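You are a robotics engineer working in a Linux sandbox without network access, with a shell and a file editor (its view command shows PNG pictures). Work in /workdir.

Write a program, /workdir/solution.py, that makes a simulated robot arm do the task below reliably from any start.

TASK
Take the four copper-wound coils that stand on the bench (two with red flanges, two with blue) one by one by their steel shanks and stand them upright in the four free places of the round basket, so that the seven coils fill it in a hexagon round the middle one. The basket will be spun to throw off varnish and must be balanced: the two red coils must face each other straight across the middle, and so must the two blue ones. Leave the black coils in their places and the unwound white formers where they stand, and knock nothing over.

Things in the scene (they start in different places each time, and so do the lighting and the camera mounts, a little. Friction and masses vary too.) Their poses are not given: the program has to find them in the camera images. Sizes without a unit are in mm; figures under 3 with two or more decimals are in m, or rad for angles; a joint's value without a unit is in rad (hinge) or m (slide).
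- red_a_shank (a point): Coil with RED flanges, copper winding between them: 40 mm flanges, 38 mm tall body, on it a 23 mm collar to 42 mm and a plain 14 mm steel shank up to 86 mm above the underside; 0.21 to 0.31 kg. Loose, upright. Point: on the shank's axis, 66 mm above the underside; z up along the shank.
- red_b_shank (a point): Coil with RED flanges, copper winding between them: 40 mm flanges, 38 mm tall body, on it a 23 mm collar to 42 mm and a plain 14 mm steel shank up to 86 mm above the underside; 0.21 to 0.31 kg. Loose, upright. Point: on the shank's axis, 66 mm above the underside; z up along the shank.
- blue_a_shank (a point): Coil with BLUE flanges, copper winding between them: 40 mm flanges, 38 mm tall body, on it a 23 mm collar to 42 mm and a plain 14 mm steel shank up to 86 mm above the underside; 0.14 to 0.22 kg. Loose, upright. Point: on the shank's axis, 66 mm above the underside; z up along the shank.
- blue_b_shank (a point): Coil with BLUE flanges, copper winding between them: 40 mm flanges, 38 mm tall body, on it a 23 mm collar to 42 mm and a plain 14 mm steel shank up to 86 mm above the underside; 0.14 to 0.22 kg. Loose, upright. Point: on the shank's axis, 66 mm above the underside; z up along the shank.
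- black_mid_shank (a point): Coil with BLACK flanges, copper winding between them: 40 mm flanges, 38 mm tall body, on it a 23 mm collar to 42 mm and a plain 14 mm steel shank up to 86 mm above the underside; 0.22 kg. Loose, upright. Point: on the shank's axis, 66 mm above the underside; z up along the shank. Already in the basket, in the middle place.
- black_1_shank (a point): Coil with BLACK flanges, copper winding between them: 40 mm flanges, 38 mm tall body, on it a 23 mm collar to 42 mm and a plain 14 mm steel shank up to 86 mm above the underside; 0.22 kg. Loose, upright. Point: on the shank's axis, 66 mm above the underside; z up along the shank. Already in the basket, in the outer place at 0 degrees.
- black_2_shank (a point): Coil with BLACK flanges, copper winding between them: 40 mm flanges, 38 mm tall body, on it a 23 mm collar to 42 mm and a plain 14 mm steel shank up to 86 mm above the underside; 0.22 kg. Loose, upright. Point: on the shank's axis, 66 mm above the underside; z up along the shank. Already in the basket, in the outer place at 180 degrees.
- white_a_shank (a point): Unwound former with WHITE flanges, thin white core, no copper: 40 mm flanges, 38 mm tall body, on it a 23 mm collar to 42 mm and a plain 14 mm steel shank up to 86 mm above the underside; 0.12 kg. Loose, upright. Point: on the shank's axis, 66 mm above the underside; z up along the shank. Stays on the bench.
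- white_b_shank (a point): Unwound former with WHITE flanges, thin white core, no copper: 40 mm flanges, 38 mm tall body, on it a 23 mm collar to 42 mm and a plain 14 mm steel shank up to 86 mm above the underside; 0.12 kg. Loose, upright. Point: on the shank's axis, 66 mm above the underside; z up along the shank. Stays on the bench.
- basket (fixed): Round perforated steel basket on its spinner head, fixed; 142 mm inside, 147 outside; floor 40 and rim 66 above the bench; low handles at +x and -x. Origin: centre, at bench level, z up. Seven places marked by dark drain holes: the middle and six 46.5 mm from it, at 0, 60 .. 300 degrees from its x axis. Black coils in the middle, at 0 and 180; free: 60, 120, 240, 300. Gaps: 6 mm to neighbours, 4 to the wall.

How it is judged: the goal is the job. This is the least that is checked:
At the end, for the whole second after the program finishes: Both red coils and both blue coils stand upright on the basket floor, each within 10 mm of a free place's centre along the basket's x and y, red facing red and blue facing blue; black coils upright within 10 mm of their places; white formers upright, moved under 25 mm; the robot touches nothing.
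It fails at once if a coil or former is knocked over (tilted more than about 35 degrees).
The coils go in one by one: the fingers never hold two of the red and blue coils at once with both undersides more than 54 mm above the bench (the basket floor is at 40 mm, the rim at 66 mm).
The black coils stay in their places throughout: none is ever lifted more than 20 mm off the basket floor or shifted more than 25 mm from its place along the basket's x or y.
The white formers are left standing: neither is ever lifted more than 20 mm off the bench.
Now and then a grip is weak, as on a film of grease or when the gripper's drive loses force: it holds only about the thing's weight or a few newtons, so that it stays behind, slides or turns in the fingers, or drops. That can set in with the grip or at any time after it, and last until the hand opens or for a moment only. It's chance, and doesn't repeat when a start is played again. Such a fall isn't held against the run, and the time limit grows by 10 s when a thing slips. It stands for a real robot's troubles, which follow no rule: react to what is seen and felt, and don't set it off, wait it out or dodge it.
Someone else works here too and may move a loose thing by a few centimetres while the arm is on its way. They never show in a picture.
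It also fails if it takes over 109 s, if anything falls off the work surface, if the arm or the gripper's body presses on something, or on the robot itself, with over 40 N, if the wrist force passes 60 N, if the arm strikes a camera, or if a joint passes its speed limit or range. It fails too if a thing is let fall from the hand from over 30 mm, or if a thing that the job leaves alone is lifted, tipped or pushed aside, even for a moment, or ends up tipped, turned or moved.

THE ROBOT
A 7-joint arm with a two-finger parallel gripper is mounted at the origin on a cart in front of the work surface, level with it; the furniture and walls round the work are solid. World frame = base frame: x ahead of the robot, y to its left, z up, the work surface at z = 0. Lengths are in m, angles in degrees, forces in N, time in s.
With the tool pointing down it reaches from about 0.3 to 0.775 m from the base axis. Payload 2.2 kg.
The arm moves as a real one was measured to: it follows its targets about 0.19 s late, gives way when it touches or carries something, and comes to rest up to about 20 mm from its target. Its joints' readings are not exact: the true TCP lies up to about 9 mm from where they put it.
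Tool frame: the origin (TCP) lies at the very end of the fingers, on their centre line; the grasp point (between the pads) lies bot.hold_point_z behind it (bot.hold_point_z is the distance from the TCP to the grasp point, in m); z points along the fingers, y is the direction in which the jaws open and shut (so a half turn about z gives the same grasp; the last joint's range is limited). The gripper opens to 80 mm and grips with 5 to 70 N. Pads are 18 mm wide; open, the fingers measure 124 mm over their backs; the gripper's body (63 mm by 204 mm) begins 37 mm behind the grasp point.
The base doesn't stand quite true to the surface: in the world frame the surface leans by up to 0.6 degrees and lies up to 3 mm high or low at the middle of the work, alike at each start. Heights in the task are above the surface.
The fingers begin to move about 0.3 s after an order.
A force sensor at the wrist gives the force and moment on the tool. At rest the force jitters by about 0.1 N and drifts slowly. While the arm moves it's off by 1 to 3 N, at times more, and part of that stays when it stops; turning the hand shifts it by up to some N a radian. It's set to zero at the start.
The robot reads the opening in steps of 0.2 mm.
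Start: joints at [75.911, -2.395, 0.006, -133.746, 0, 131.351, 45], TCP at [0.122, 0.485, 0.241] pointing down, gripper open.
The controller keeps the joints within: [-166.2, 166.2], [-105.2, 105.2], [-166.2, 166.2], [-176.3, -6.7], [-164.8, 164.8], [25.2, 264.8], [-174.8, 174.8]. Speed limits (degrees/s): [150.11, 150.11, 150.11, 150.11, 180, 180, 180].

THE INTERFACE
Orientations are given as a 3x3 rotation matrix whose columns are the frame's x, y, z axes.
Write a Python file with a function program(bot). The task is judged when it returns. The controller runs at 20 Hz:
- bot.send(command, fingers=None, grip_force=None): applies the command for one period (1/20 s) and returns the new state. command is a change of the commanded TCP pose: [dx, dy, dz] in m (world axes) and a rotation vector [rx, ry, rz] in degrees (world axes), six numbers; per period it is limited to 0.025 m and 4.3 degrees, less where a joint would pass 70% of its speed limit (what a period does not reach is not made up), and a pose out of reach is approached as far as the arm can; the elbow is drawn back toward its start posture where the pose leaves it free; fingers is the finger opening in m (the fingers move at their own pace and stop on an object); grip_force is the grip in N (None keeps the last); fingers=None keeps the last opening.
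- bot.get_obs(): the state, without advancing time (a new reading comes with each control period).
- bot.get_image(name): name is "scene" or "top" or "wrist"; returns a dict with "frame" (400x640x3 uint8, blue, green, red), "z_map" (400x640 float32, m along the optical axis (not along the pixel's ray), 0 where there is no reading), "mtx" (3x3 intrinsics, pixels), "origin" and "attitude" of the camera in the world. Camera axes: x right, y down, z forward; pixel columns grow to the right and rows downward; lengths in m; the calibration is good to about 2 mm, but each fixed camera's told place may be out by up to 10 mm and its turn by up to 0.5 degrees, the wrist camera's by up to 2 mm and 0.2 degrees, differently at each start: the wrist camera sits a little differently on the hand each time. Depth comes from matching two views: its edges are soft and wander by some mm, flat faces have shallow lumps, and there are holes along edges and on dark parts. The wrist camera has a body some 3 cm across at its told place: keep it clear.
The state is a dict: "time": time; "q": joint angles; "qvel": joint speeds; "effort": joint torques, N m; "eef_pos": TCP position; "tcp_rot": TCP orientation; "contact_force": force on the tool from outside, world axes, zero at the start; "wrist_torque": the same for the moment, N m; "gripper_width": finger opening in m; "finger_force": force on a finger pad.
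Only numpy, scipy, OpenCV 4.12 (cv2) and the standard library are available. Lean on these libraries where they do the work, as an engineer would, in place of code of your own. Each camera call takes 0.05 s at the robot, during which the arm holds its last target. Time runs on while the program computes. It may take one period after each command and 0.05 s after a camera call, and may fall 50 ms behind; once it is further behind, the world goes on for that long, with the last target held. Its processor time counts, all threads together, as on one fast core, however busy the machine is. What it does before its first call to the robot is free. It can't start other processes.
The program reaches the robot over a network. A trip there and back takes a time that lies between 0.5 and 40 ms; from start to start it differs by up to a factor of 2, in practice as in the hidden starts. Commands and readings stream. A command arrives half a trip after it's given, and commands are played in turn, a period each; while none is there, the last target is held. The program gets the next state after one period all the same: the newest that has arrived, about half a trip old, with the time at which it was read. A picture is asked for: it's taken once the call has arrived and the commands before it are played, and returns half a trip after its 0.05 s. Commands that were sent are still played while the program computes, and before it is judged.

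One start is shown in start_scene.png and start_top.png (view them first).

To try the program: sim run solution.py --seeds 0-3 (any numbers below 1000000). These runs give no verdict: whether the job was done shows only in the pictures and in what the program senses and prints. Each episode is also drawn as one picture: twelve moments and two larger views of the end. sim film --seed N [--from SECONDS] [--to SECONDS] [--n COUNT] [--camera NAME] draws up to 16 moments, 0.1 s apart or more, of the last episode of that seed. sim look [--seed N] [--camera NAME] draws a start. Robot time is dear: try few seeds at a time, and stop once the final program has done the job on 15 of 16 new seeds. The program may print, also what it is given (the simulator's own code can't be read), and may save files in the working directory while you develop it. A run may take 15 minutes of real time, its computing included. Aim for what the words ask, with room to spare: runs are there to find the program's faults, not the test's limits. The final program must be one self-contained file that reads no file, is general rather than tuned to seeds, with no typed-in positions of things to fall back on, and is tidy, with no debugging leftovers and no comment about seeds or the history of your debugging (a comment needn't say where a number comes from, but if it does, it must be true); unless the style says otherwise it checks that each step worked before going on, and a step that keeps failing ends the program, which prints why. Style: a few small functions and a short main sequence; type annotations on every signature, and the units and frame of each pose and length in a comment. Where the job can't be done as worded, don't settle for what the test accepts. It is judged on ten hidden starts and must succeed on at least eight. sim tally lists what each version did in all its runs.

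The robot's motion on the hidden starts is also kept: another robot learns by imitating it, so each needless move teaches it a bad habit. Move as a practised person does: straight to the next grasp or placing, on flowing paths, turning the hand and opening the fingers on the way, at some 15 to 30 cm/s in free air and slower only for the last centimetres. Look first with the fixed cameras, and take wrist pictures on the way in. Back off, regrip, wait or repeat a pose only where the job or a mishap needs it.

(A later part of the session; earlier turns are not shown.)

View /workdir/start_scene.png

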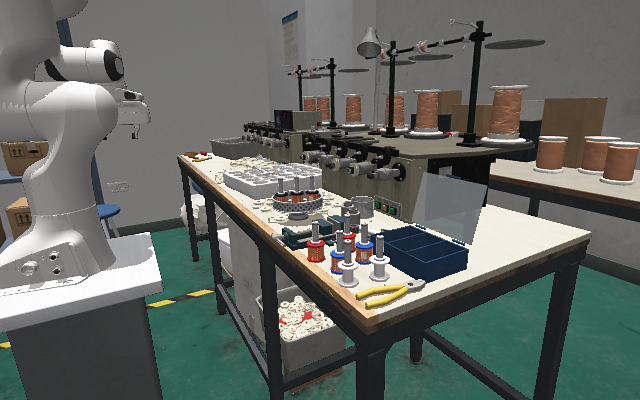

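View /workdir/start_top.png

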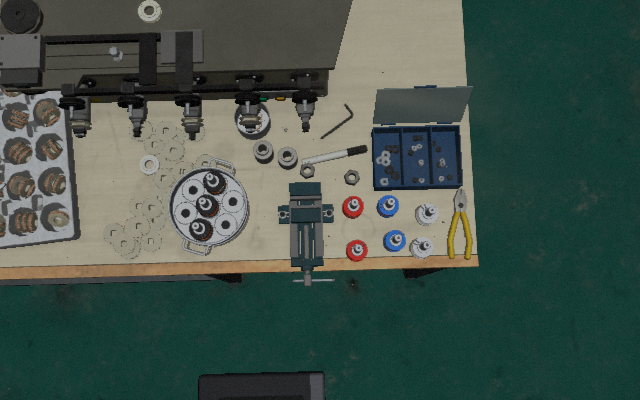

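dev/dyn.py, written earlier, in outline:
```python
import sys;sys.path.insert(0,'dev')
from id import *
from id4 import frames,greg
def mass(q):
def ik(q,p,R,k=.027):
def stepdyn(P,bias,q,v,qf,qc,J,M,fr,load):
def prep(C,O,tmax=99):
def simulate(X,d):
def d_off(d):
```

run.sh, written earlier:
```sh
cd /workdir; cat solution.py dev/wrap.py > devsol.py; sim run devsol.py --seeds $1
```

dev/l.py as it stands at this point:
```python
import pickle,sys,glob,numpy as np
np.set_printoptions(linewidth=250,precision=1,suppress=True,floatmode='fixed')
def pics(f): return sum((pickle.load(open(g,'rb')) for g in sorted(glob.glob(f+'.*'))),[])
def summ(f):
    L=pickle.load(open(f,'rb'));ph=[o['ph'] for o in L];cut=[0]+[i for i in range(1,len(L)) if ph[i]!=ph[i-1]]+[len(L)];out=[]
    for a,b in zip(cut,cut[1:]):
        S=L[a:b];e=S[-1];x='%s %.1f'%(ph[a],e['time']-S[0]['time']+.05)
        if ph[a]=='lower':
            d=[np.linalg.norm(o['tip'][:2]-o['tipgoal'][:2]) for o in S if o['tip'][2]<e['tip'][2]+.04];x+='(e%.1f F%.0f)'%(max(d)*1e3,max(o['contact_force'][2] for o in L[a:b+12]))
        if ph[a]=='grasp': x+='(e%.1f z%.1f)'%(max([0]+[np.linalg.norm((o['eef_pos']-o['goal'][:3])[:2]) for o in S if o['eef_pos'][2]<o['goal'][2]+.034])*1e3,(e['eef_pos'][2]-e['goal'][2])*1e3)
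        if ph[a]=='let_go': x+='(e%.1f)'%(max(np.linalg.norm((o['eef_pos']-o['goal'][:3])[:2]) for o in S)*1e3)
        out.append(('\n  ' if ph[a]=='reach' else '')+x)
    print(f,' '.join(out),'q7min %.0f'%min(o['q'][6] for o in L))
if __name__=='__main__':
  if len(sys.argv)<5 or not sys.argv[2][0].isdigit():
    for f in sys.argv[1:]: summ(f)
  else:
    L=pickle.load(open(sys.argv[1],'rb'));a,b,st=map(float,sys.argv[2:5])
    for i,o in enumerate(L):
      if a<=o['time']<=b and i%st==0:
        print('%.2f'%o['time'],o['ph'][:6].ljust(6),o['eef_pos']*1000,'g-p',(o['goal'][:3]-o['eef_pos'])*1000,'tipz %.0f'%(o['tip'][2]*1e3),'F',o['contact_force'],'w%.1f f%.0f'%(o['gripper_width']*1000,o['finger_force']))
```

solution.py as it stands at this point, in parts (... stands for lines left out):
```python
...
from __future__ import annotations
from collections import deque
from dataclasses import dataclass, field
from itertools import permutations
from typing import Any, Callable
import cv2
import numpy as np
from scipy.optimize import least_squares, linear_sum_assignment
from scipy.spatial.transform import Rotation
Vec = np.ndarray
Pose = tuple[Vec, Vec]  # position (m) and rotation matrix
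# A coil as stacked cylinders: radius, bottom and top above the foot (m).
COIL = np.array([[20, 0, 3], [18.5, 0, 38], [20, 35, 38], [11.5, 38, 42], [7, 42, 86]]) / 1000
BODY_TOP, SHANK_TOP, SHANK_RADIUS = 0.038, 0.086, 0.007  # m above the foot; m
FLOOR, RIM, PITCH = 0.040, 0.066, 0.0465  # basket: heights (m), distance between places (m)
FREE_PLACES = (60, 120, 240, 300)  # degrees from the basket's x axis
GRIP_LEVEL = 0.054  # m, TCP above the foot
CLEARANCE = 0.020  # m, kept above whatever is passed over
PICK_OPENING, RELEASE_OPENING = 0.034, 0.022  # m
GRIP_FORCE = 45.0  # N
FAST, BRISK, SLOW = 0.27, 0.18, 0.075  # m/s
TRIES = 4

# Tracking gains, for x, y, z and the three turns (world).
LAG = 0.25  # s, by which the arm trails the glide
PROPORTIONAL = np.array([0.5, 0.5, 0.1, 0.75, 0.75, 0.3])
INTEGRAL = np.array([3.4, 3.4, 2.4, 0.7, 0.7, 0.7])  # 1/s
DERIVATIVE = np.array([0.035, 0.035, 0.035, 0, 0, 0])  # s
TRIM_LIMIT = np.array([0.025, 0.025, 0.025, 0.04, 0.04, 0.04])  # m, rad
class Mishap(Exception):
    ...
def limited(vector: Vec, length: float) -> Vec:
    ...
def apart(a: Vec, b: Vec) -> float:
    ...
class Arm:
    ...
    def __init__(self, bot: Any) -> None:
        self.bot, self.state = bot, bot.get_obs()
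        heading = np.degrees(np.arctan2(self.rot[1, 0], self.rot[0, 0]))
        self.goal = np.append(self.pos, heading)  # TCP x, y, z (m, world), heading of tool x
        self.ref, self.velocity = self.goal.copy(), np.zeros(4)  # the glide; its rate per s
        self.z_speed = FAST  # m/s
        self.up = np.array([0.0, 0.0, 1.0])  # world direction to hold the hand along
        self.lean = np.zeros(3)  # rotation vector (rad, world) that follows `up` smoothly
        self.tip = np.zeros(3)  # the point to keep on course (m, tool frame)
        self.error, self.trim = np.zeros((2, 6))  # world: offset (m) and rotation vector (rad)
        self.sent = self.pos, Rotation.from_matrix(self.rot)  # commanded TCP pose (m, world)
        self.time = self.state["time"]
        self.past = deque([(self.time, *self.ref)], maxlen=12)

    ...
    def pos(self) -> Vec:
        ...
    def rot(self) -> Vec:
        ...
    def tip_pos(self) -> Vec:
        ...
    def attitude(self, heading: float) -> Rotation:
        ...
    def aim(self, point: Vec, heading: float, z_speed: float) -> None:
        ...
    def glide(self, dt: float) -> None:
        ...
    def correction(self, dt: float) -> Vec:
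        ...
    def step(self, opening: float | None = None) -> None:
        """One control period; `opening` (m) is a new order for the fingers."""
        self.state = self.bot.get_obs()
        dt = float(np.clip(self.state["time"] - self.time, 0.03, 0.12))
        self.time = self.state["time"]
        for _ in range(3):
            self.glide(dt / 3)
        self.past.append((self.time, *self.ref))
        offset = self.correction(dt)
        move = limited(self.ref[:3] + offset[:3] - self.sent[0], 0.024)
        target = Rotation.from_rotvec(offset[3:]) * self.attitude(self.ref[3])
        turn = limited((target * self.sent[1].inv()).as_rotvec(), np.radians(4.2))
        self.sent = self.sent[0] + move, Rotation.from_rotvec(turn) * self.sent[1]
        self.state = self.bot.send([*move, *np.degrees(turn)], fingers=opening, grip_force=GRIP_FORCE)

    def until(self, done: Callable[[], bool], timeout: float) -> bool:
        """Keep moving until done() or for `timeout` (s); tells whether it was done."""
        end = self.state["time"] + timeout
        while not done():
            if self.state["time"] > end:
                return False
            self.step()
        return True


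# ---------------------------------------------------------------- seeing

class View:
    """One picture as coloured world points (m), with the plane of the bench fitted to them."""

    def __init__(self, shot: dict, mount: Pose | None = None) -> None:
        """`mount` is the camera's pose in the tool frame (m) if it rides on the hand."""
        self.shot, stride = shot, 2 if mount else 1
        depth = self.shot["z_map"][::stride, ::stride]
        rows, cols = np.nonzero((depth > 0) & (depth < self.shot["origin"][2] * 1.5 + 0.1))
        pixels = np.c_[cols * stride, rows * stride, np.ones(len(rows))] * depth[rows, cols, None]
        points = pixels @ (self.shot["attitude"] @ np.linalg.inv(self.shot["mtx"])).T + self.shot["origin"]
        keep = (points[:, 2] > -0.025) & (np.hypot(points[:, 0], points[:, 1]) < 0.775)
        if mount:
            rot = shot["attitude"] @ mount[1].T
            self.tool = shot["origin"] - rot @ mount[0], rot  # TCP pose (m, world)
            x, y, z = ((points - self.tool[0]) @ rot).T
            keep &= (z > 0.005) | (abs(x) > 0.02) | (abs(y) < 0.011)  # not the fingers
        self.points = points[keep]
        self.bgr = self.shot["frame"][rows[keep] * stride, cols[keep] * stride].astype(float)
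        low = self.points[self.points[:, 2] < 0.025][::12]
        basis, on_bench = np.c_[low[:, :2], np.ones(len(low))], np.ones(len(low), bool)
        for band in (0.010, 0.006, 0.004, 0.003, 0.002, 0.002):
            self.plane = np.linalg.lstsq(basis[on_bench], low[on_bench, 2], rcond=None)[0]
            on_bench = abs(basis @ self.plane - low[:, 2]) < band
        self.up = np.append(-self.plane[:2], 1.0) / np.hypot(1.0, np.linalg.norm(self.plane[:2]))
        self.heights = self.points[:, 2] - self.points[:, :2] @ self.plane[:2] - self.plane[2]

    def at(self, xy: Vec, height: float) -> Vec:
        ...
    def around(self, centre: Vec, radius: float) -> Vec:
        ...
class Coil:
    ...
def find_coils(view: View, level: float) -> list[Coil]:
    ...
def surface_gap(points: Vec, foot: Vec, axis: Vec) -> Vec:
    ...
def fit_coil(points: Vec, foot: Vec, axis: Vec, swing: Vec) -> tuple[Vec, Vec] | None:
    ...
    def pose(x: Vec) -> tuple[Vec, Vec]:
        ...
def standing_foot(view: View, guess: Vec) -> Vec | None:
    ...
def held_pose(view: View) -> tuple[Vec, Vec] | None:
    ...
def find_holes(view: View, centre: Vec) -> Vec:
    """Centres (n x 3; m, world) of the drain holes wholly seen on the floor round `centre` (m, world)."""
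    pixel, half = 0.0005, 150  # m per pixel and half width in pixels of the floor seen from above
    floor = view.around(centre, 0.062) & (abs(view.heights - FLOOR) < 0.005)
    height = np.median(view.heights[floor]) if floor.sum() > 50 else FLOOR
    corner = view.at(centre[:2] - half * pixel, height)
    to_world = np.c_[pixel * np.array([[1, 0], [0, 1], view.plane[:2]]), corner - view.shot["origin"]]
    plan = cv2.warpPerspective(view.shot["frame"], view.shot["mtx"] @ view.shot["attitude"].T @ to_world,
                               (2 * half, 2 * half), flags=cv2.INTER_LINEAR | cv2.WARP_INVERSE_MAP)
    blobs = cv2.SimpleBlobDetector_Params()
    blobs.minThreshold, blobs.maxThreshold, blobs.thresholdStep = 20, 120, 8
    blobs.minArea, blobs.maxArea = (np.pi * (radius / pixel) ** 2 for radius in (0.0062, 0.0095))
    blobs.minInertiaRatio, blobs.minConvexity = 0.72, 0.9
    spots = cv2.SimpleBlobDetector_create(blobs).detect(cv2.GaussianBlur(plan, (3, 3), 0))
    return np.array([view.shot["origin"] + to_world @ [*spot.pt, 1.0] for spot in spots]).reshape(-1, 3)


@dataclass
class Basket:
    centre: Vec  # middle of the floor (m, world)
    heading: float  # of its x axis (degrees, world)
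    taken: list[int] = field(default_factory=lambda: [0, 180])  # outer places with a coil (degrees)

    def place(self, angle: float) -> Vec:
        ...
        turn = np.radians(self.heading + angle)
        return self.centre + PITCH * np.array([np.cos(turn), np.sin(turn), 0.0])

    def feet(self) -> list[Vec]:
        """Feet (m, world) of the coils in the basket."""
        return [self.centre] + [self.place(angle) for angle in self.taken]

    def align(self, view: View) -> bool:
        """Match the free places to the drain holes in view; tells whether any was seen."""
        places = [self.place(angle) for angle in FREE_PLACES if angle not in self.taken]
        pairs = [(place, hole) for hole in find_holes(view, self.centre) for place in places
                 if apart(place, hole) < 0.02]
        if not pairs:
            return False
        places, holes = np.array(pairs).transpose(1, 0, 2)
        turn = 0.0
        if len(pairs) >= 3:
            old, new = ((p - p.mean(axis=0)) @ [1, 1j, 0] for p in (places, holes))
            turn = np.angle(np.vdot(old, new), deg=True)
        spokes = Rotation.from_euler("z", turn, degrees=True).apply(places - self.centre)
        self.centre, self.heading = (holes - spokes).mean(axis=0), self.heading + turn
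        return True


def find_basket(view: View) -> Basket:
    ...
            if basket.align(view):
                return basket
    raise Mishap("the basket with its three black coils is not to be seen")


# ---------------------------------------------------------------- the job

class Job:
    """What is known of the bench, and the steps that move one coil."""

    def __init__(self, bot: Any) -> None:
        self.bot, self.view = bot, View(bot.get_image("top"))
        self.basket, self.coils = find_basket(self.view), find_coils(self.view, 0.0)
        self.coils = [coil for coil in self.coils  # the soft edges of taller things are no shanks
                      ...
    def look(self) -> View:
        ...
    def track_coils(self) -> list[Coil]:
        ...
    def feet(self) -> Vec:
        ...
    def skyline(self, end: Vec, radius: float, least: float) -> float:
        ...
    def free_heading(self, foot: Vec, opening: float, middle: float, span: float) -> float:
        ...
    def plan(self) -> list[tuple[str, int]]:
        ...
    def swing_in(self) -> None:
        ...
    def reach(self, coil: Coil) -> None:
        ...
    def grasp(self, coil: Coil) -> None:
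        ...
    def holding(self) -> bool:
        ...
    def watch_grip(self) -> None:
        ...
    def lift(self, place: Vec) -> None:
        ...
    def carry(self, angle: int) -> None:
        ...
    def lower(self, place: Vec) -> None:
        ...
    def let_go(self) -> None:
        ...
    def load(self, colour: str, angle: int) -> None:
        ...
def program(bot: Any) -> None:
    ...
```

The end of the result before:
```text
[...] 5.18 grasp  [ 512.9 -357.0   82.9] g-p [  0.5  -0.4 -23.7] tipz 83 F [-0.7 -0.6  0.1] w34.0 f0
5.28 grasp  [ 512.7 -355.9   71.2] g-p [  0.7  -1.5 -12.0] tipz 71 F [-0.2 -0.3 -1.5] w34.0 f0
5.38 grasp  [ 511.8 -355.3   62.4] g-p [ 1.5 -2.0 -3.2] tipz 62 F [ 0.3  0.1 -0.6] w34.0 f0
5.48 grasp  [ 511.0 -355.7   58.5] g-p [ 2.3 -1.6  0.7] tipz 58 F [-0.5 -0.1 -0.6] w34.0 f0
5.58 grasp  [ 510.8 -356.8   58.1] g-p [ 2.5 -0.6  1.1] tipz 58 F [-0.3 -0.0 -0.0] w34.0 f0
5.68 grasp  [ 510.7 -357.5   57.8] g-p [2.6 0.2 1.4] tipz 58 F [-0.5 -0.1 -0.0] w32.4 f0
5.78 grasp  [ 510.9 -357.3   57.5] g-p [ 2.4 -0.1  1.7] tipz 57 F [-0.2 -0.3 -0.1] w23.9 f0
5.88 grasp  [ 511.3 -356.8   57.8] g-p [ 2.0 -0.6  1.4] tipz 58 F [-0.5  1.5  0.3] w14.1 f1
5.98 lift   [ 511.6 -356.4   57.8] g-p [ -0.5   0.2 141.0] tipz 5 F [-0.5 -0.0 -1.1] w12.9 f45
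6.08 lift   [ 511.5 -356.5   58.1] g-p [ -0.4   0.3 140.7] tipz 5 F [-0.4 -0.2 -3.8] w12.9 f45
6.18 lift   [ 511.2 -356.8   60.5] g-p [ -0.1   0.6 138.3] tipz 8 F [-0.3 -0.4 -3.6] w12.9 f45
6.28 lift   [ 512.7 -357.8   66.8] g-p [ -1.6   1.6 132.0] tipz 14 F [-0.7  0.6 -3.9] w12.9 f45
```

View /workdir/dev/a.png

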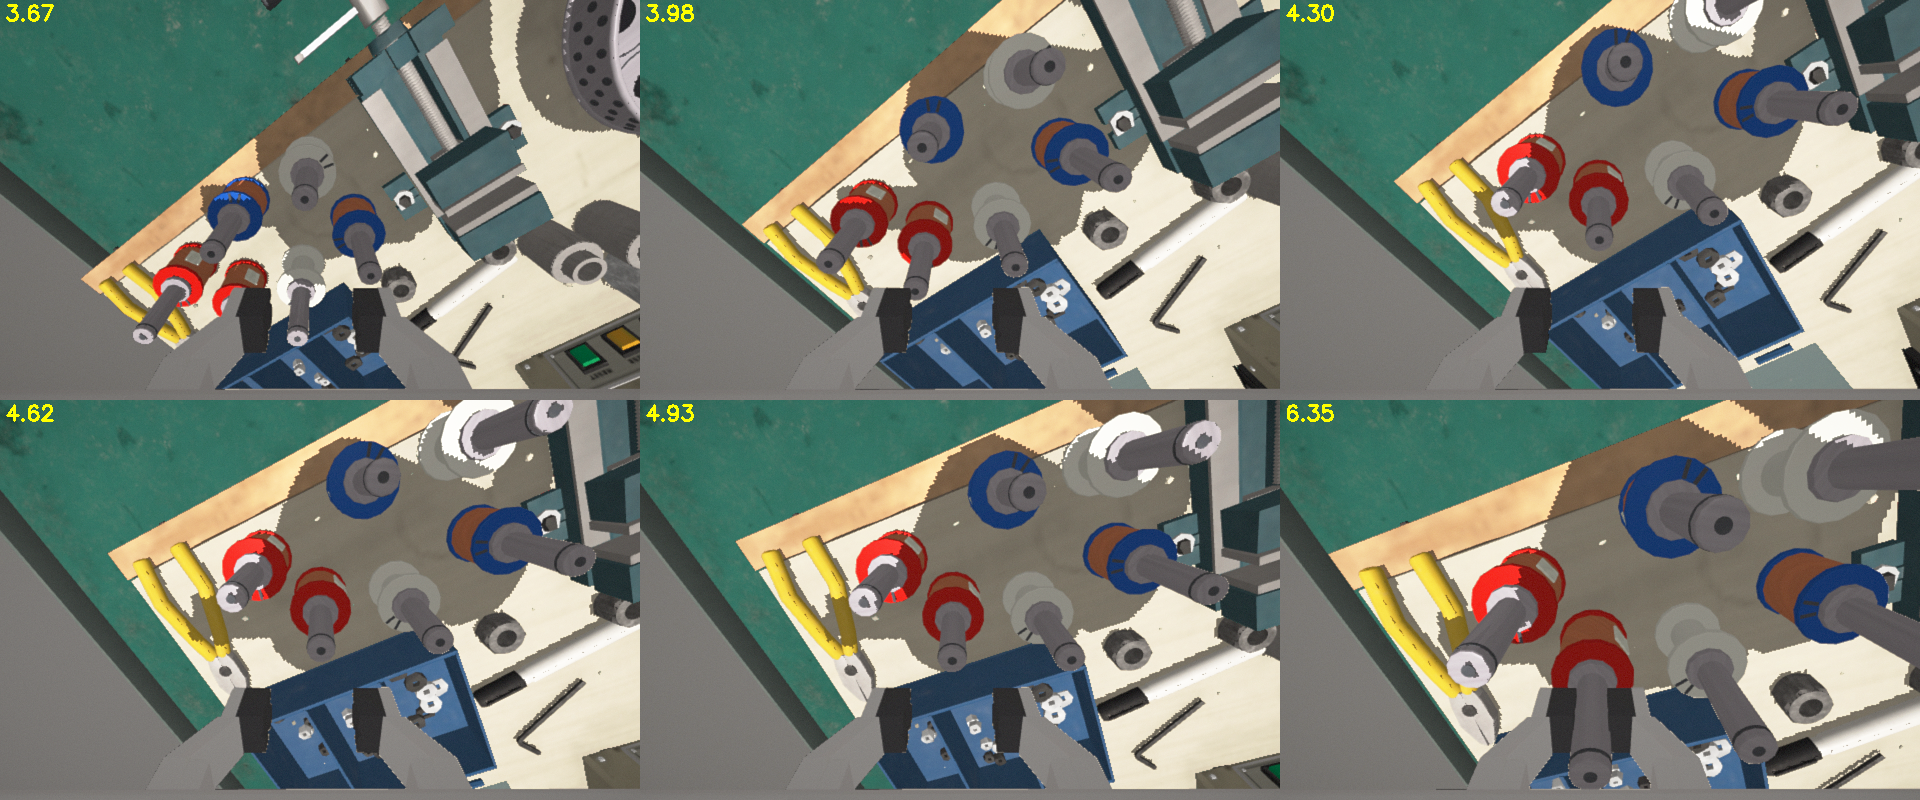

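```bash
cd /workdir; python3 - <<'E'
s=open('solution.py').read()
def rep(a,b):
    global s
    assert a in s,a
    s=s.replace(a,b)
rep("GRIP_FORCE = 45.0  # N","GRIP_FORCE, FULL_FORCE = 35.0, 70.0  # N")
rep('''        self.time = self.state["time"]
        self.past = deque''','''        self.grip, self.closed = GRIP_FORCE, False  # N; whether the fingers are told to close
        self.time = self.state["time"]
        self.past = deque''')
rep('''        self.state = self.bot.send([*move, *np.degrees(turn)], fingers=opening, grip_force=GRIP_FORCE)
''','''        if opening is not None:
            self.grip, self.closed = GRIP_FORCE, opening == 0
        squeeze = self.state["finger_force"]
        self.state = self.bot.send([*move, *np.degrees(turn)], fingers=opening, grip_force=self.grip)
        if self.closed and self.state["finger_force"] < squeeze - 5.0:  # the grip is giving way
            self.grip = FULL_FORCE
''')
rep('''            self.step()
        return True
''','''            self.step()
        return True

    def settle(self) -> None:
        """Keep moving until the TCP is at the goal's height and over it."""
        self.until(lambda: np.linalg.norm(self.pos - self.goal[:3]) < 0.006, 3.0)

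    def holding(self) -> bool:
        """Whether the fingers are closed on something as wide as a shank."""
        return self.closed and abs(self.state["gripper_width"] - 2 * SHANK_RADIUS) < 0.003
''')
rep("(abs(y) < 0.011)","(abs(y) < 0.009)")
rep('''    def align(self, view''','''    def contains(self, point: Vec) -> bool:
        """Whether `point` (m, world) is over the basket."""
        return apart(point, self.centre) < 0.08

    def align(self, view''')
a=s.index('class Job:')
s=s[:a]+'''class Scene:
    """Where the basket and the loose coils are: first from the top camera, then from the wrist."""

    def __init__(self, top: View) -> None:
        self.view, self.basket = top, find_basket(top)
        self.coils = [coil for coil in find_coils(top, 0.0)  # soft edges of taller things are no shanks
                      if top.heights[top.around(coil.foot, 0.04)].max() < SHANK_TOP + 0.02]
        self.registered = False  # whether the top camera's offset from the arm has been taken out

    def track(self) -> list[Coil]:
        """Update the loose coils from the latest view; returns those that it shows."""
        basket, far = self.basket, 0.09  # m
        found = [coil for coil in find_coils(self.view, 0.0) if not basket.contains(coil.foot)]
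        found += [coil for coil in find_coils(self.view, FLOOR) if basket.contains(coil.foot)
                  and min(apart(coil.foot, foot) for foot in basket.feet()) > 0.025]
        cost = np.array([[min(apart(old.foot, new.foot), far) if old.colour == new.colour else far
                          for new in found] for old in self.coils]).reshape(len(self.coils), len(found))
        pairs = {found[j]: self.coils[i] for i, j in zip(*linear_sum_assignment(cost ** 2))
                 if cost[i, j] < far}
        if not self.registered:
            if len(pairs) < 3:
                return []
            shift = np.median([new.foot - old.foot for new, old in pairs.items()], axis=0)
            basket.centre, self.registered = basket.centre + shift, True
            for coil in self.coils:
                coil.foot = coil.foot + shift
        for new, old in pairs.items():
            old.foot = new.foot
        strays = [coil for coil in found if coil not in pairs and coil.colour != "other"
                  and standing_foot(self.view, coil.foot) is not None]
        self.coils += strays
        return [*pairs.values(), *strays]

    def loose(self, colour: str) -> list[Coil]:
        """The coils of a colour still to be placed, the nearest to the basket first."""
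        return sorted((coil for coil in self.coils if coil.colour == colour),
                      key=lambda coil: apart(coil.foot, self.basket.centre))

    def feet(self) -> Vec:
        """Feet (n x 3; m, world) of all that stands upright, in and out of the basket."""
        return np.array([coil.foot for coil in self.coils] + self.basket.feet())

    def skyline(self, start: Vec, end: Vec, radius: float, least: float) -> float:
        """World z (m) of the tallest shank within `radius` (m) of the way from `start` to `end`.

        Both are world points (m). The result is at least the height `least` (m) above the bench.
        """
        feet, way = self.feet(), (end - start)[:2]
        offsets = (feet - start)[:, :2]
        share = np.clip(offsets @ way / max(way @ way, 1e-9), 0, 1)
        passed = np.linalg.norm(offsets - share[:, None] * way, axis=1) < radius
        return max([self.view.at(end, least)[2], *(feet[passed, 2] + SHANK_TOP)])

    def grip_at(self, foot: Vec) -> tuple[float, float]:
        """Opening (m) and heading (degrees) that keep the fingers off the shanks round `foot` (m, world).

        The wrist camera stays on the robot's side, away from the machine behind the basket.
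        """
        if self.basket.contains(foot):
            opening, middle, span = NARROW, 180.0, 15.0
        else:
            opening, middle, span = WIDE, 180.0 + np.degrees(np.arctan2(foot[1], foot[0])), 24.0
        others = np.array([(f - foot) @ [1, 1j, 0] for f in self.feet() if apart(f, foot) > 0.02])
        turns = np.linspace(-span, span, 13)
        local = others * np.exp(-1j * np.radians(middle + turns))[:, None]
        room = np.hypot(np.maximum(abs(local.real) - FINGER[0] / 2, 0),
                        np.maximum(abs(local.imag) - opening / 2 - FINGER[1], 0)).min(axis=1)
        return opening, middle + turns[np.argmax(np.minimum(room, 0.021) - 2e-5 * abs(turns))]

    def plan(self) -> list[tuple[str, int]]:
        """Colours and places (degrees) in loading order, opposite places getting like colours.

        The side away from the coils is filled first, and on each side the place away from the
        robot, so that no coil hides a hole from the wrist camera.
        """
        if len(self.loose("red")) < 2 or len(self.loose("blue")) < 2:
            raise Mishap("two red and two blue coils are not to be seen on the bench")
        pile = np.mean([coil.foot for coil in self.coils if coil.colour != "other"], axis=0)
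        sides = sorted((FREE_PLACES[:2], FREE_PLACES[2:]),
                       key=lambda side: -sum(apart(self.basket.place(angle), pile) for angle in side))
        return [("red" if angle % 180 == 60 else "blue", angle) for side in sides
                for angle in sorted(side, key=lambda angle: -self.basket.place(angle)[0])]


def look(arm: Arm, scene: Scene) -> View:
    """Take a wrist picture, and square the hand to the bench in it."""
    scene.view = View(arm.bot.get_image("wrist"), arm.mount)
    arm.up = scene.view.up
    return scene.view


def swing_in(arm: Arm, scene: Scene) -> None:
    """Start toward the coils on a curve, clear of the robot's own base."""
    arm.aim(scene.view.at(0.9 * scene.basket.centre, FLOOR + SHANK_TOP + 2 * CLEARANCE), 175.0, SLOW)
    arm.step(WIDE)
    arm.until(lambda: apart(arm.ref, arm.goal) < 0.2, 4.0)


def reach(arm: Arm, scene: Scene, coil: Coil) -> None:
    """Bring the open fingers over the coil, following it in the wrist pictures."""
    exact, end = False, arm.time + 6.0
    while arm.time < end:
        if not exact:
            opening, heading = scene.grip_at(coil.foot)
        over = coil.foot + GRIP_LEVEL * arm.up
        level = scene.skyline(arm.pos, over, 0.08, SHANK_TOP + 0.01) + CLEARANCE
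        arm.aim(np.append(over[:2], level), heading, 1.3 * SLOW)
        arm.step(opening)
        if arm.until(lambda: exact and apart(arm.pos, over) < 0.012 and apart(arm.ref, over) < 0.005
                     and abs(arm.ref[3] - heading) < 5, GLANCE):
            return
        if apart(arm.pos, over) < 0.2:
            view = look(arm, scene)
            foot = standing_foot(view, coil.foot) if coil in scene.track() else None
            exact = foot is not None and apart(arm.pos, foot) < 0.07
            coil.foot = coil.foot if foot is None else foot
    scene.coils.remove(coil)
    raise Mishap(f"the {coil.colour} coil is not where it stood")


def grasp(arm: Arm, scene: Scene, coil: Coil) -> None:
    """Go down round the shank and close on it; the coil's foot becomes the arm's tip."""
    arm.aim(coil.foot + GRIP_LEVEL * arm.up, arm.goal[3], 1.5 * SLOW)
    arm.until(lambda: arm.pos[2] < coil.foot[2] + SHANK_TOP + CLEARANCE, 1.0)
    foot = standing_foot(look(arm, scene), coil.foot)
    if foot is None or apart(foot, coil.foot) > 0.007:
        raise Mishap(f"the {coil.colour} coil is no longer under the hand")
    coil.foot = foot
    arm.aim(foot + GRIP_LEVEL * arm.up, arm.goal[3], 1.5 * SLOW)
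    if not arm.until(lambda: apart(arm.pos, arm.goal) < 0.0025 and arm.pos[2] < arm.goal[2] + 0.012, 2.5):
        raise Mishap("the fingers do not get down round the shank")
    arm.step(0.0)
    if not arm.until(lambda: arm.state["finger_force"] > 0.8 * GRIP_FORCE, 0.9) or not arm.holding():
        open_fingers(arm, scene)
        raise Mishap("the fingers have no firm hold on the shank")
    arm.tip = arm.rot.T @ (foot - arm.pos) * [1, 0, 1]
    scene.coils.remove(coil)


def watch_grip(arm: Arm, scene: Scene) -> float:
    """Look how the coil sits in the fingers and allow for it; returns how far (m) it has slid."""
    pose, slid = held_pose(look(arm, scene)), 0.0
    DBG.append((round(arm.time, 1), pose and np.round([*pose[0] * 1000, np.degrees(pose[1][0])], 1).tolist()))
    if not arm.holding():
        raise Mishap("the coil has slipped out of the fingers")
    if pose:
        slid, arm.tip, swing = pose[0][2] - arm.tip[2], pose[0], pose[1][0]
        arm.up = arm.up - (swing - np.clip(swing, -0.04, 0.04)) * arm.rot[:, 0]
    if slid > 0.002:
        arm.grip = FULL_FORCE
    return slid


def lift(arm: Arm, scene: Scene, place: Vec) -> None:
    """Raise the coil until the way to `place` (m, world) is open; put it back if it slides."""
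    start = arm.tip_pos
    level = scene.skyline(start, place, 0.036, HOVER) + CLEARANCE
    arm.aim(np.append(start[:2], level), arm.goal[3], BRISK)
    arm.until(lambda: arm.tip_pos[2] > start[2] + 0.008, 1.0)
    if watch_grip(arm, scene) > 0.005:
        arm.goal[2] = arm.ref[2]
        arm.settle()
        watch_grip(arm, scene)
        lower(arm, scene, start)
        open_fingers(arm, scene)
        raise Mishap("the coil slides in the fingers")
    ahead = scene.skyline(start, start + limited(place - start, 0.09), 0.04, RIM)
    if not arm.until(lambda: arm.tip_pos[2] > ahead - 0.045, 1.5):
        raise Mishap("the coil does not come up")


def carry(arm: Arm, scene: Scene, angle: int) -> None:
    """Carry the coil to just over the place at `angle` (degrees), sighting the drain holes."""
    basket, end = scene.basket, arm.time + 6.0
    _, heading = scene.grip_at(basket.place(angle))
    while arm.time < end:
        place = basket.place(angle)
        level = scene.skyline(arm.tip_pos, place, 0.036, HOVER) + CLEARANCE
        arm.aim(np.append(place[:2], level), heading, BRISK if level > arm.tip_pos[2] else 1.5 * SLOW)
        arm.step()
        if arm.until(lambda: basket.sighted and apart(arm.tip_pos, place) < 0.007
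                     and apart(arm.ref, arm.goal) < 0.003, GLANCE):
            return
        watch_grip(arm, scene)
        if apart(arm.tip_pos, place) < 0.13:
            basket.sighted |= basket.align(scene.view)
    raise Mishap("the coil does not come to rest over a sighted place")


def lower(arm: Arm, scene: Scene, place: Vec) -> None:
    """Lower the coil until it stands on `place` (m, world)."""
    rest = arm.state["contact_force"][2]

    def stopped() -> bool:
        return arm.state["contact_force"][2] > rest + 5.0 or not arm.holding()

    for height in (0.045, 0.003):  # m above the place; the grip is checked on the way
        arm.aim(place - [0, 0, 0.002], arm.goal[3], SLOW)
        if arm.until(lambda: stopped() or arm.tip_pos[2] < place[2] + height, 2.5) and stopped():
            arm.goal[2] = arm.ref[2] = arm.pos[2]
            watch_grip(arm, scene)
            break
        if height > 0.01:
            watch_grip(arm, scene)
    if arm.tip_pos[2] > place[2] + 0.008:
        raise Mishap("the coil meets something on its way down")


def open_fingers(arm: Arm, scene: Scene) -> None:
    """Open the fingers a little, clear of the shank."""
    arm.step(NARROW)
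    arm.until(lambda: arm.state["gripper_width"] > 2 * SHANK_RADIUS + 0.001, 1.0)
    arm.tip = np.zeros(3)


def release(arm: Arm, scene: Scene, place: Vec) -> None:
    """Let go, draw the fingers up the shank, and see that the coil stands on `place` (m, world)."""
    open_fingers(arm, scene)
    arm.aim(np.append(arm.goal[:2], place[2] + SHANK_TOP + 1.3 * CLEARANCE), arm.goal[3], BRISK)
    arm.until(lambda: arm.pos[2] > place[2] + SHANK_TOP - 0.02, 2.0)
    foot = standing_foot(look(arm, scene), place)
    print(DBG, "placed", None if foot is None else np.round((foot - place) * 1000, 1)); DBG.clear()
    if foot is None or np.linalg.norm(foot - place) > SEATED:
        raise Mishap("the coil does not stand in its place")
    arm.until(lambda: arm.pos[2] > place[2] + SHANK_TOP - 0.01, 1.0)


def search(arm: Arm, scene: Scene, colour: str, count: int) -> None:
    """With the hand empty, look from above until `count` loose coils of the colour are known."""
    arm.tip = np.zeros(3)
    back = -0.03 * arm.rot[:, 0] * 0
    for spot in (arm.ref[:2].copy(), scene.basket.centre[:2], scene.feet()[0][:2]):
        level = scene.skyline(arm.pos, np.append(spot, 0), 0.08, SHANK_TOP + 0.02) + CLEARANCE
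        for xy in (arm.ref[:2].copy(), spot):
            arm.aim(np.append(xy, max(level, arm.ref[2])), arm.ref[3], BRISK)
            arm.step(NARROW)
            arm.settle()
        look(arm, scene)
        scene.track()
        if len(scene.loose(colour)) >= count:
            return
    raise Mishap(f"a {colour} coil has fallen over or is lost")


def load(arm: Arm, scene: Scene, colour: str, angle: int) -> None:
    """Stand a coil of the colour in the place at `angle` (degrees), trying again after a mishap."""
    basket, count = scene.basket, len(scene.loose(colour))
    for _ in range(TRIES):
        try:
            if not arm.holding():
                coil = scene.loose(colour)[0]
                if apart(coil.foot, basket.place(angle)) < SEATED:
                    scene.coils.remove(coil)
                    break
                reach(arm, scene, coil)
                grasp(arm, scene, coil)
            lift(arm, scene, basket.place(angle))
            carry(arm, scene, angle)
            lower(arm, scene, basket.place(angle))
            release(arm, scene, basket.place(angle))
            break
        except Mishap as why:
            print(f"At {arm.time:.1f} s: {why}.", DBG); DBG.clear()
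            if not arm.holding():
                search(arm, scene, colour, count)
    else:
        raise Mishap(f"no {colour} coil could be placed in {TRIES} tries")
    basket.taken.append(angle)


def program(bot: Any) -> None:
    try:
        scene = Scene(View(bot.get_image("top")))
        order, arm = scene.plan(), Arm(bot)
        swing_in(arm, scene)
        for colour, angle in order:
            load(arm, scene, colour, angle)
        arm.settle()
        print("All four coils stand in their places.")
    except Mishap as why:
        print(f"Stopped: {why}.")
DBG = []
'''
rep("PICK_OPENING, RELEASE_OPENING = 0.034, 0.022  # m","""HOVER = 0.094  # m, least height to clear with a coil, for the camera to see the hole under it
SEATED = 0.005  # m, how near its place a coil must stand
FINGER = 0.022, 0.023  # m, a finger's width and thickness level with the top of a shank
WIDE, NARROW = 0.034, 0.023  # m, openings on the bench and in the basket
GLANCE = 0.17  # s of motion between wrist pictures""")
rep('''        self.bot, self.state = bot, bot.get_obs()
''','''        shot = bot.get_image("wrist")
        self.bot, self.state = bot, bot.get_obs()
        # The wrist camera's pose in the tool frame (m).
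        self.mount = self.rot.T @ (shot["origin"] - self.pos), self.rot.T @ shot["attitude"]
''')
rep('''with a coil (degrees)
''','''with a coil (degrees)
    sighted: bool = False  # whether the wrist camera has seen a drain hole
''')
open('solution.py','w').write(s)
w=open('dev/l.py').read()
w=w.replace("'let_go': x+='(e%.1f)'%(max(np.linalg.norm((o['eef_pos']-o['goal'][:3])[:2]) for o in S)*1e3)","'release': x+='(e%.1f)'%(max(np.linalg.norm((o['eef_pos']-S[0]['eef_pos'])[:2]) for o in L[a:b+12] if o['eef_pos'][2]<S[0]['eef_pos'][2]+.037)*1e3)")
open('dev/l.py','w').write(w)
E
cat > dev/refit.py <<'E'
import sys;sys.path.insert(0,'dev')
import glob
from dyn import *
from multiprocessing import Pool
def one(f):
    L=pickle.load(open(f,'rb'))[:560]
    for o in L:
        if o['ph'] in('let_go','open_fingers'):o['ph']='let_go'
    d=prep(np.array([o['cmd'] for o in L]),L);x0=np.load('dev/x.npy');x=x0.copy()
    def res(X): return np.hstack([simulate(X,d).reshape(len(X),-1),(X-x0)*np.r_[[5]*34,[2]*7]])
    for it in range(5):
        R=res(np.vstack([x,x+np.eye(41)*.03]));Jm=(R[1:]-R[0]).T/.03;wt=1/np.sqrt(1+(R[0]/2)**2)
        cand=np.array([x-np.linalg.solve((Jm.T*wt)@Jm+l*np.eye(41),(Jm.T*wt)@R[0]) for l in(1,30,300,3000)]);x=cand[np.sqrt(1+(res(cand)/2)**2).sum(1).argmin()]
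        if it in(0,4):print(f,it,R[0][:-41].reshape(-1,6).std(0))
    print((X0*np.exp(x[:34])).round(2).tolist(),x[34:]);np.save(f[:-4]+'_x.npy',x)
with Pool(4) as p:p.map(one,sorted(glob.glob('dev/log_*.pkl')))
E
OMP_NUM_THREADS=1 OPENBLAS_NUM_THREADS=1 python3 dev/refit.py; mv dev/log_* dev/old;  bash dev/run.sh 5-8 | cut -c1-700; python3 dev/l.py dev/log_*.pkl
```

```text
dev/log_2556995.pkl 0 [0.681 0.678 0.854 0.47  0.351 0.193]
dev/log_2556995.pkl 4 [0.623 0.639 0.716 0.412 0.316 0.16 ]
[58.86, 57.63, 73.49, 19.33, 77.81, 59.99, 13.93, 7.99, 10.41, 9.15, 4.66, 5.93, 5.86, 1.45, 281.83, 8.53, 22.85, 1.23, 0.64, 1.3, 0.58, 0.89, 1.46, 1.57, 0.43, 0.23, 0.67, 0.18, 0.14, 0.09, 0.3, 0.09, 0.06, 0.85] [ 0.222  2.346  0.076 -0.373 -0.027 -0.084 -0.001]
dev/log_2562514.pkl 0 [0.745 0.798 1.028 0.499 0.32  0.208]
dev/log_2562514.pkl 4 [0.644 0.726 0.873 0.428 0.318 0.176]
[51.02, 55.3, 72.05, 16.56, 72.62, 60.01, 13.79, 7.49, 10.57, 8.51, 4.04, 6.84, 6.72, 1.5, 258.65, 7.41, 21.5, 1.07, 0.56, 1.17, 0.65, 0.83, 1.32, 1.42, 0.4, 0.21, 0.7, 0.2, 0.11, 0.09, 0.33, 0.08, 0.05, 0.79] [ 0.243  2.21  -0.036 -0.359 -0.022 -0.094  0.   ]
dev/log_2555408.pkl 0 [0.839 0.78  1.098 0.529 0.397 0.23 ]
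dev/log_2555408.pkl 4 [0.78  0.675 0.902 0.514 0.376 0.179]
[46.74, 47.06, 65.13, 16.0, 70.2, 60.79, 13.4, 7.24, 9.35, 8.0, 4.02, 7.0, 6.59, 1.48, 254.26, 7.35, 21.0, 1.06, 0.51, 1.0, 0.58, 0.74, 1.22, 1.52, 0.4, 0.21, 0.64, 0.22, 0.13, 0.1, 0.34, 0.08, 0.05, 0.75] [ 0.163  2.003  0.023 -0.359 -0.062 -0.083  0.003]
dev/log_2555505.pkl 0 [0.785 0.851 0.999 0.465 0.379 0.197]
dev/log_2555505.pkl 4 [0.697 0.782 0.897 0.423 0.34  0.171]
[58.69, 51.38, 81.14, 15.4, 73.67, 58.93, 14.21, 8.19, 9.67, 8.74, 3.93, 6.5, 6.06, 1.53, 267.47, 7.77, 22.18, 1.09, 0.59, 1.12, 0.67, 0.78, 1.36, 1.49, 0.43, 0.35, 0.57, 0.17, 0.14, 0.09, 0.32, 0.09, 0.06, 0.83] [ 0.257  2.124  0.045 -0.379 -0.066 -0.076 -0.004]
seed 5: ran (36.55 s, 0.12 s of it while the program computed)
  peaks (forces smoothed over 0.04 s; joint_speed as a share of its limit): {'wrist_N': 4.8, 'joint_speed': 0.52}
  printed:
    [(5.5, [-1.1, 1.2, 51.8, 1.9]), (5.8, [-1.1, 1.1, 51.8, 2.2]), (6.1, [-1.2, 1.1, 51.8, 2.2]), (6.5, [-0.9, 1.1, 51.9, 1.7]), (6.8, [-1.0, 1.2, 51.9, 1.8]), (7.1, [-1.1, 1.2, 51.8, 1.9]), (7.4, [-1.1, 1.1, 51.7, 1.8]), (8.5, [-1.0, 1.2, 51.9, 1.8])] placed [-1.1 -0.  -0.7]
    [(13.7, [-0.5, 0.9, 52.5, 1.1]), (14.0, [-0.6, 1.0, 52.4, 1.6]), (14.3, [-0.5, 0.9, 52.5, 1.2]), (14.7, [-0.5, 1.1, 52.4, 1.3]), (15.0, [-0.6, 1.0, 52.4, 1.5]), (15.3, [-0.7, 1.0, 52.5, 1.4]), (15.6, [-0.5, 0.7, 52.5, 1.2]), (17.0, [-0.5, 0.8, 52.5, 1.2])] placed [-1.3 -0.  -1.4]
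    [(22.6, [-0.2, 1.0, 54.0, 1.3]), (23.1, [-0.3, 1.0, 53.9, 1.3]), (23.4, [-0.2, 1.0, 54.1, 1.1]), (23.7, [-0.2, 1.0, 54.2, 1.2]), (24.0, [-0.4, 0.9, 53.9, 1.3]), (24.3, [-0.3, 0.9, 53.9, 1.1]), (24.6, [-0.2, 0.8, 53.9, 1.2]), (25.4, [-0.2, 0.9, 54.1, 0.9])] placed [-1.  -0.1  0.1]
    [(30.6, [0.1, 0.9, 52.8, 1.0]), (31.0, [-0.0, 1.0, 52.9, 1.3]), (31.3, [0.1, 1.0, 52.9, 1.1]), (31.6, [-0.0, 1.1, 52.9, 1.4]), (31.9, [0.0, 1.1, 53.0, 1.3]), (32.2, [0.0, 0.9, 52.9, 1.3]), (32.5, [-0.1, 1.0, 53.1, 1.4]), (33.4, [0.0, 1.0, 52.9, 1.1])] placed [-1.3 -0.3 -0.5]
    All four coils stand in their places.
    dev/log_2632358.pkl
seed 6: ran (34.79 s, 0.05 s of it while the program computed)
  peaks (forces smoothed over 0.04 s; joint_speed as a share of its limit): {'wrist_N': 7.06, 'joint_speed': 0.52}
  printed:
    [(5.8, [-0.7, 1.1, 52.0, 1.7]), (6.3, [-0.8, 1.3, 52.0, 1.7]), (6.6, [-0.6, 0.9, 52.1, 1.5]), (7.0, [-0.7, 1.1, 52.1, 1.4]), (7.3, [-0.8, 1.0, 52.0, 1.7]), (7.6, [-0.8, 1.0, 52.0, 1.6]), (7.9, [-0.8, 1.1, 52.1, 1.4]), (9.2, [-0.7, 1.1, 52.1, 1.5])] placed [-0.9  0.1 -0. ]
    [(14.0, [-1.0, 1.1, 53.1, 1.1]), (14.4, [-1.0, 1.0, 53.0, 1.1]), (14.7, [-0.9, 1.0, 53.1, 1.0]), (15.0, [-0.9, 1.2, 53.1, 1.0]), (15.3, [-0.9, 1.3, 53.1, 1.0]), (15.6, [-1.2, 1.1, 53.0, 1.5]), (16.9, [-0.8, 1.0, 53.1, 0.8])] placed [-1.7 -0.1 -0.9]
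    [(21.7, [-0.4, 1.4, 52.5, 1.2]), (22.1, [-0.4, 1.5, 52.5, 0.9]), (22.4, [-0.3, 1.4, 52.5, 0.8]), (22.7, [-0.3, 1.4, 52.5, 0.7]), (23.0, [-0.3, 1.5, 52.5, 0.7]), (23.9, [-0.4, 1.4, 52.5, 1.0])] placed [ 0.4 -0.7  0.8]
    [(29.0, [0.6, 0.9, 52.9, 0.5]), (29.4, [0.3, 0.9, 53.0, 1.0]), (29.7, [0.4, 1.0, 52.9, 1.0]), (30.0, [0.6, 1.1, 53.0, 0.5]), (30.3, [0.6, 1.0, 53.0, 0.7]), (30.6, [0.6, 1.0, 53.0, 0.6]), (30.9, [0.4, 1.0, 52.8, 1.0]), (31.7, [0.6, 1.0, 53.0, 0.5])] placed [-0.8 -0.1  0.1]
    All four coils stand in their places.
    dev/log_2632445.pkl
seed 7: ran (36.73 s)
  peaks (forces smoothed over 0.04 s; joint_speed as a share of its limit): {'wrist_N': 4.42, 'joint_speed': 0.51}
  printed:
    [(5.8, [-0.8, 0.1, 52.6, 1.7]), (6.3, [-0.8, 0.2, 52.6, 1.7]), (6.7, [-0.8, 0.1, 52.6, 1.8]), (7.0, [-0.6, 0.1, 52.6, 1.5]), (7.3, [-0.8, 0.1, 52.5, 1.9]), (7.6, [-0.7, 0.3, 52.5, 1.7]), (7.9, [-0.7, 0.1, 52.7, 1.7]), (9.3, [-0.8, 0.1, 52.6, 1.8])] placed [-1.3 -0.5 -0.2]
    [(14.3, [-0.8, 0.2, 52.4, 1.1]), (14.6, [-0.7, 0.1, 52.4, 1.0]), (15.0, [-0.7, 0.2, 52.5, 1.2]), (15.3, [-0.7, 0.1, 52.3, 1.0]), (15.6, [-0.8, 0.2, 52.3, 1.4]), (15.9, [-0.7, 0.1, 52.4, 1.1]), (17.3, [-0.9, -0.0, 52.3, 1.3])] placed [-1.6 -0.1 -1.2]
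    [(22.8, [0.4, 0.2, 53.2, 0.7]), (23.3, [0.4, 0.4, 53.1, 0.8]), (23.6, [0.1, 0.2, 53.1, 1.2]), (23.9, [0.3, 0.2, 53.2, 0.8]), (24.2, [0.4, 0.4, 53.2, 0.6]), (24.6, [0.1, 0.4, 53.2, 1.2]), (24.9, [0.3, 0.3, 53.1, 0.8]), (25.2, [0.1, 0.4, 53.0, 1.2]), (25.9, [0.3, 0.4, 53.1, 1.0])] placed [ 0.3 -0.3 -0. ]
    [(30.9, [-0.5, 0.1, 52.6, 1.5]), (31.3, [-0.5, 0.1, 52.6, 1.3]), (31.6, [-0.4, 0.0, 52.7, 1.3]), (31.9, [-0.6, 0.3, 52.7, 1.6]), (32.2, [-0.5, 0.0, 52.6, 1.4]), (32.6, [-0.5, 0.0, 52.7, 1.2]), (32.9, [-0.4, 0.2, 52.8, 1.1]), (33.6, [-0.4, 0.0, 52.7, 1.2])] placed [-0.1  0.1 -0.5]
    All four coils stand in their places.
    dev/log_2634094.pkl
seed 8: ran (36.77 s)
  peaks (forces smoothed over 0.04 s; joint_speed as a share of its limit): {'wrist_N': 7.48, 'joint_speed': 0.52}; upsets: ['red_a was moved 16 mm at 3.2 s']
  printed:
    [(5.6, [-0.6, 0.4, 52.2, 1.4]), (5.9, [-0.8, 0.3, 52.1, 1.9]), (6.2, [-0.6, 0.2, 52.2, 1.3]), (6.6, [-0.7, 0.4, 52.2, 1.4]), (6.9, [-0.8, 0.5, 52.2, 1.5]), (7.2, [-0.8, 0.2, 52.1, 1.6]), (8.6, [-0.8, 0.3, 52.1, 1.6])] placed [-1.4 -0.4 -0.5]
    [(14.0, [0.1, 0.3, 52.9, 1.1]), (14.5, [0.2, 0.4, 52.9, 0.9]), (14.8, [0.0, 0.3, 52.9, 1.2]), (15.2, [0.4, 0.3, 53.0, 0.5]), (15.5, [0.2, 0.3, 52.9, 0.9]), (15.8, [0.2, 0.3, 52.9, 0.8]), (16.1, [0.3, 0.1, 52.9, 0.8]), (16.4, [-0.0, 0.3, 52.8, 1.3]), (17.6, [0.3, 0.2, 52.9, 0.9])] placed [-1.2 -0.2 -0.4]
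    [(23.1, [0.0, -0.2, 52.3, 1.3]), (23.6, [0.1, 0.1, 52.3, 1.0]), (23.9, [0.2, -0.2, 52.3, 1.0]), (24.3, [0.0, -0.1, 52.3, 1.0]), (24.6, [0.1, -0.2, 52.3, 0.9]), (24.9, [0.1, -0.1, 52.3, 1.0]), (25.2, [-0.0, -0.1, 52.3, 1.2]), (25.5, [0.4, -0.2, 52.3, 0.7]), (26.3, [0.1, -0.2, 52.3, 0.9])] placed [ 1.5 -0.1 -0.1]
    [(31.3, [-1.7, -0.0, 52.6, 1.4]), (31.6, [-1.6, 0.2, 52.6, 1.3]), (31.9, [-1.5, 0.0, 52.7, 1.1]), (32.3, [-1.7, -0.1, 52.6, 1.5]), (32.6, [-1.7, 0.1, 52.6, 1.5]), (32.9, [-1.5, 0.2, 52.6, 1.0]), (33.6, [-1.6, 0.1, 52.8, 1.2])] placed [-0.  -0.1 -0.5]
    All four coils stand in their places.
    dev/log_2642916.pkl
seed 5 drawn, picture: /workdir/pics/film_18_5.png
seed 6 drawn, picture: /workdir/pics/film_18_6.png
seed 7 drawn, picture: /workdir/pics/film_18_7.png
seed 8 drawn, picture: /workdir/pics/film_18_8.png
4 run
dev/log_2632358.pkl swing_in 1.7 
  reach 2.0 grasp 1.4(e2.0 z-2.2) lift 0.5 carry 1.9 lower 1.6(e2.5 F0) open_fingers 0.4 release 0.5(e1.7) 
  reach 2.0 grasp 1.4(e1.3 z-1.4) lift 0.5 carry 2.1 lower 1.7(e0.9 F0) open_fingers 0.4 release 0.5(e1.0) 
  reach 2.4 grasp 1.4(e3.0 z-0.0) lift 0.6 carry 2.0 lower 1.2(e0.9 F0) open_fingers 0.4 release 0.5(e2.1) 
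  reach 2.0 grasp 1.4(e1.5 z-1.1) lift 0.5 carry 2.0 lower 1.2(e0.9 F0) open_fingers 0.4 release 0.5(e3.6) settle 0.2 q7min -145
dev/log_2632445.pkl swing_in 1.8 
  reach 2.2 grasp 1.4(e2.1 z-1.8) lift 0.6 carry 2.1 lower 1.7(e0.8 F0) open_fingers 0.4 release 0.5(e2.0) 
  reach 1.6 grasp 1.4(e2.2 z-0.5) lift 0.5 carry 1.7 lower 1.7(e1.1 F10) open_fingers 0.4 release 0.5(e1.2) 
  reach 1.6 grasp 1.4(e1.9 z-1.2) lift 0.5 carry 1.4 lower 1.2(e1.4 F23) open_fingers 0.4 release 0.5(e3.1) 
  reach 1.9 grasp 1.4(e2.3 z-0.8) lift 0.5 carry 1.9 lower 1.2(e1.0 F21) open_fingers 0.4 release 0.5(e1.2) settle 0.3 q7min -147
dev/log_2634094.pkl swing_in 1.6 
  reach 2.4 grasp 1.4(e2.2 z-1.4) lift 0.6 carry 2.1 lower 1.7(e1.3 F0) open_fingers 0.4 release 0.5(e2.0) 
  reach 1.7 grasp 1.4(e2.5 z-1.6) lift 0.5 carry 1.8 lower 1.7(e1.0 F0) open_fingers 0.4 release 0.5(e1.1) 
  reach 2.3 grasp 1.4(e2.6 z-1.0) lift 0.6 carry 2.2 lower 1.2(e3.1 F1) open_fingers 0.4 release 0.5(e3.3) 
  reach 1.7 grasp 1.4(e1.5 z-1.4) lift 0.5 carry 1.9 lower 1.2(e2.0 F0) open_fingers 0.4 release 0.5(e2.8) settle 0.2 q7min -152
dev/log_2642916.pkl swing_in 1.6 
  reach 2.2 grasp 1.4(e2.8 z-1.8) lift 0.5 carry 1.8 lower 1.7(e0.9 F0) open_fingers 0.4 release 0.5(e1.5) 
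  reach 2.2 grasp 1.4(e2.8 z-1.1) lift 0.6 carry 2.3 lower 1.7(e1.2 F1) open_fingers 0.4 release 0.6(e1.0) 
  reach 2.2 grasp 1.4(e2.2 z-1.6) lift 0.6 carry 2.3 lower 1.2(e2.6 F2) open_fingers 0.4 release 0.5(e4.2) 
  reach 1.5 grasp 1.6(e3.0 z-1.3) lift 0.5 carry 1.6 lower 1.2(e2.9 F1) open_fingers 0.4 release 0.5(e3.3) settle 0.3 q7min -147
```

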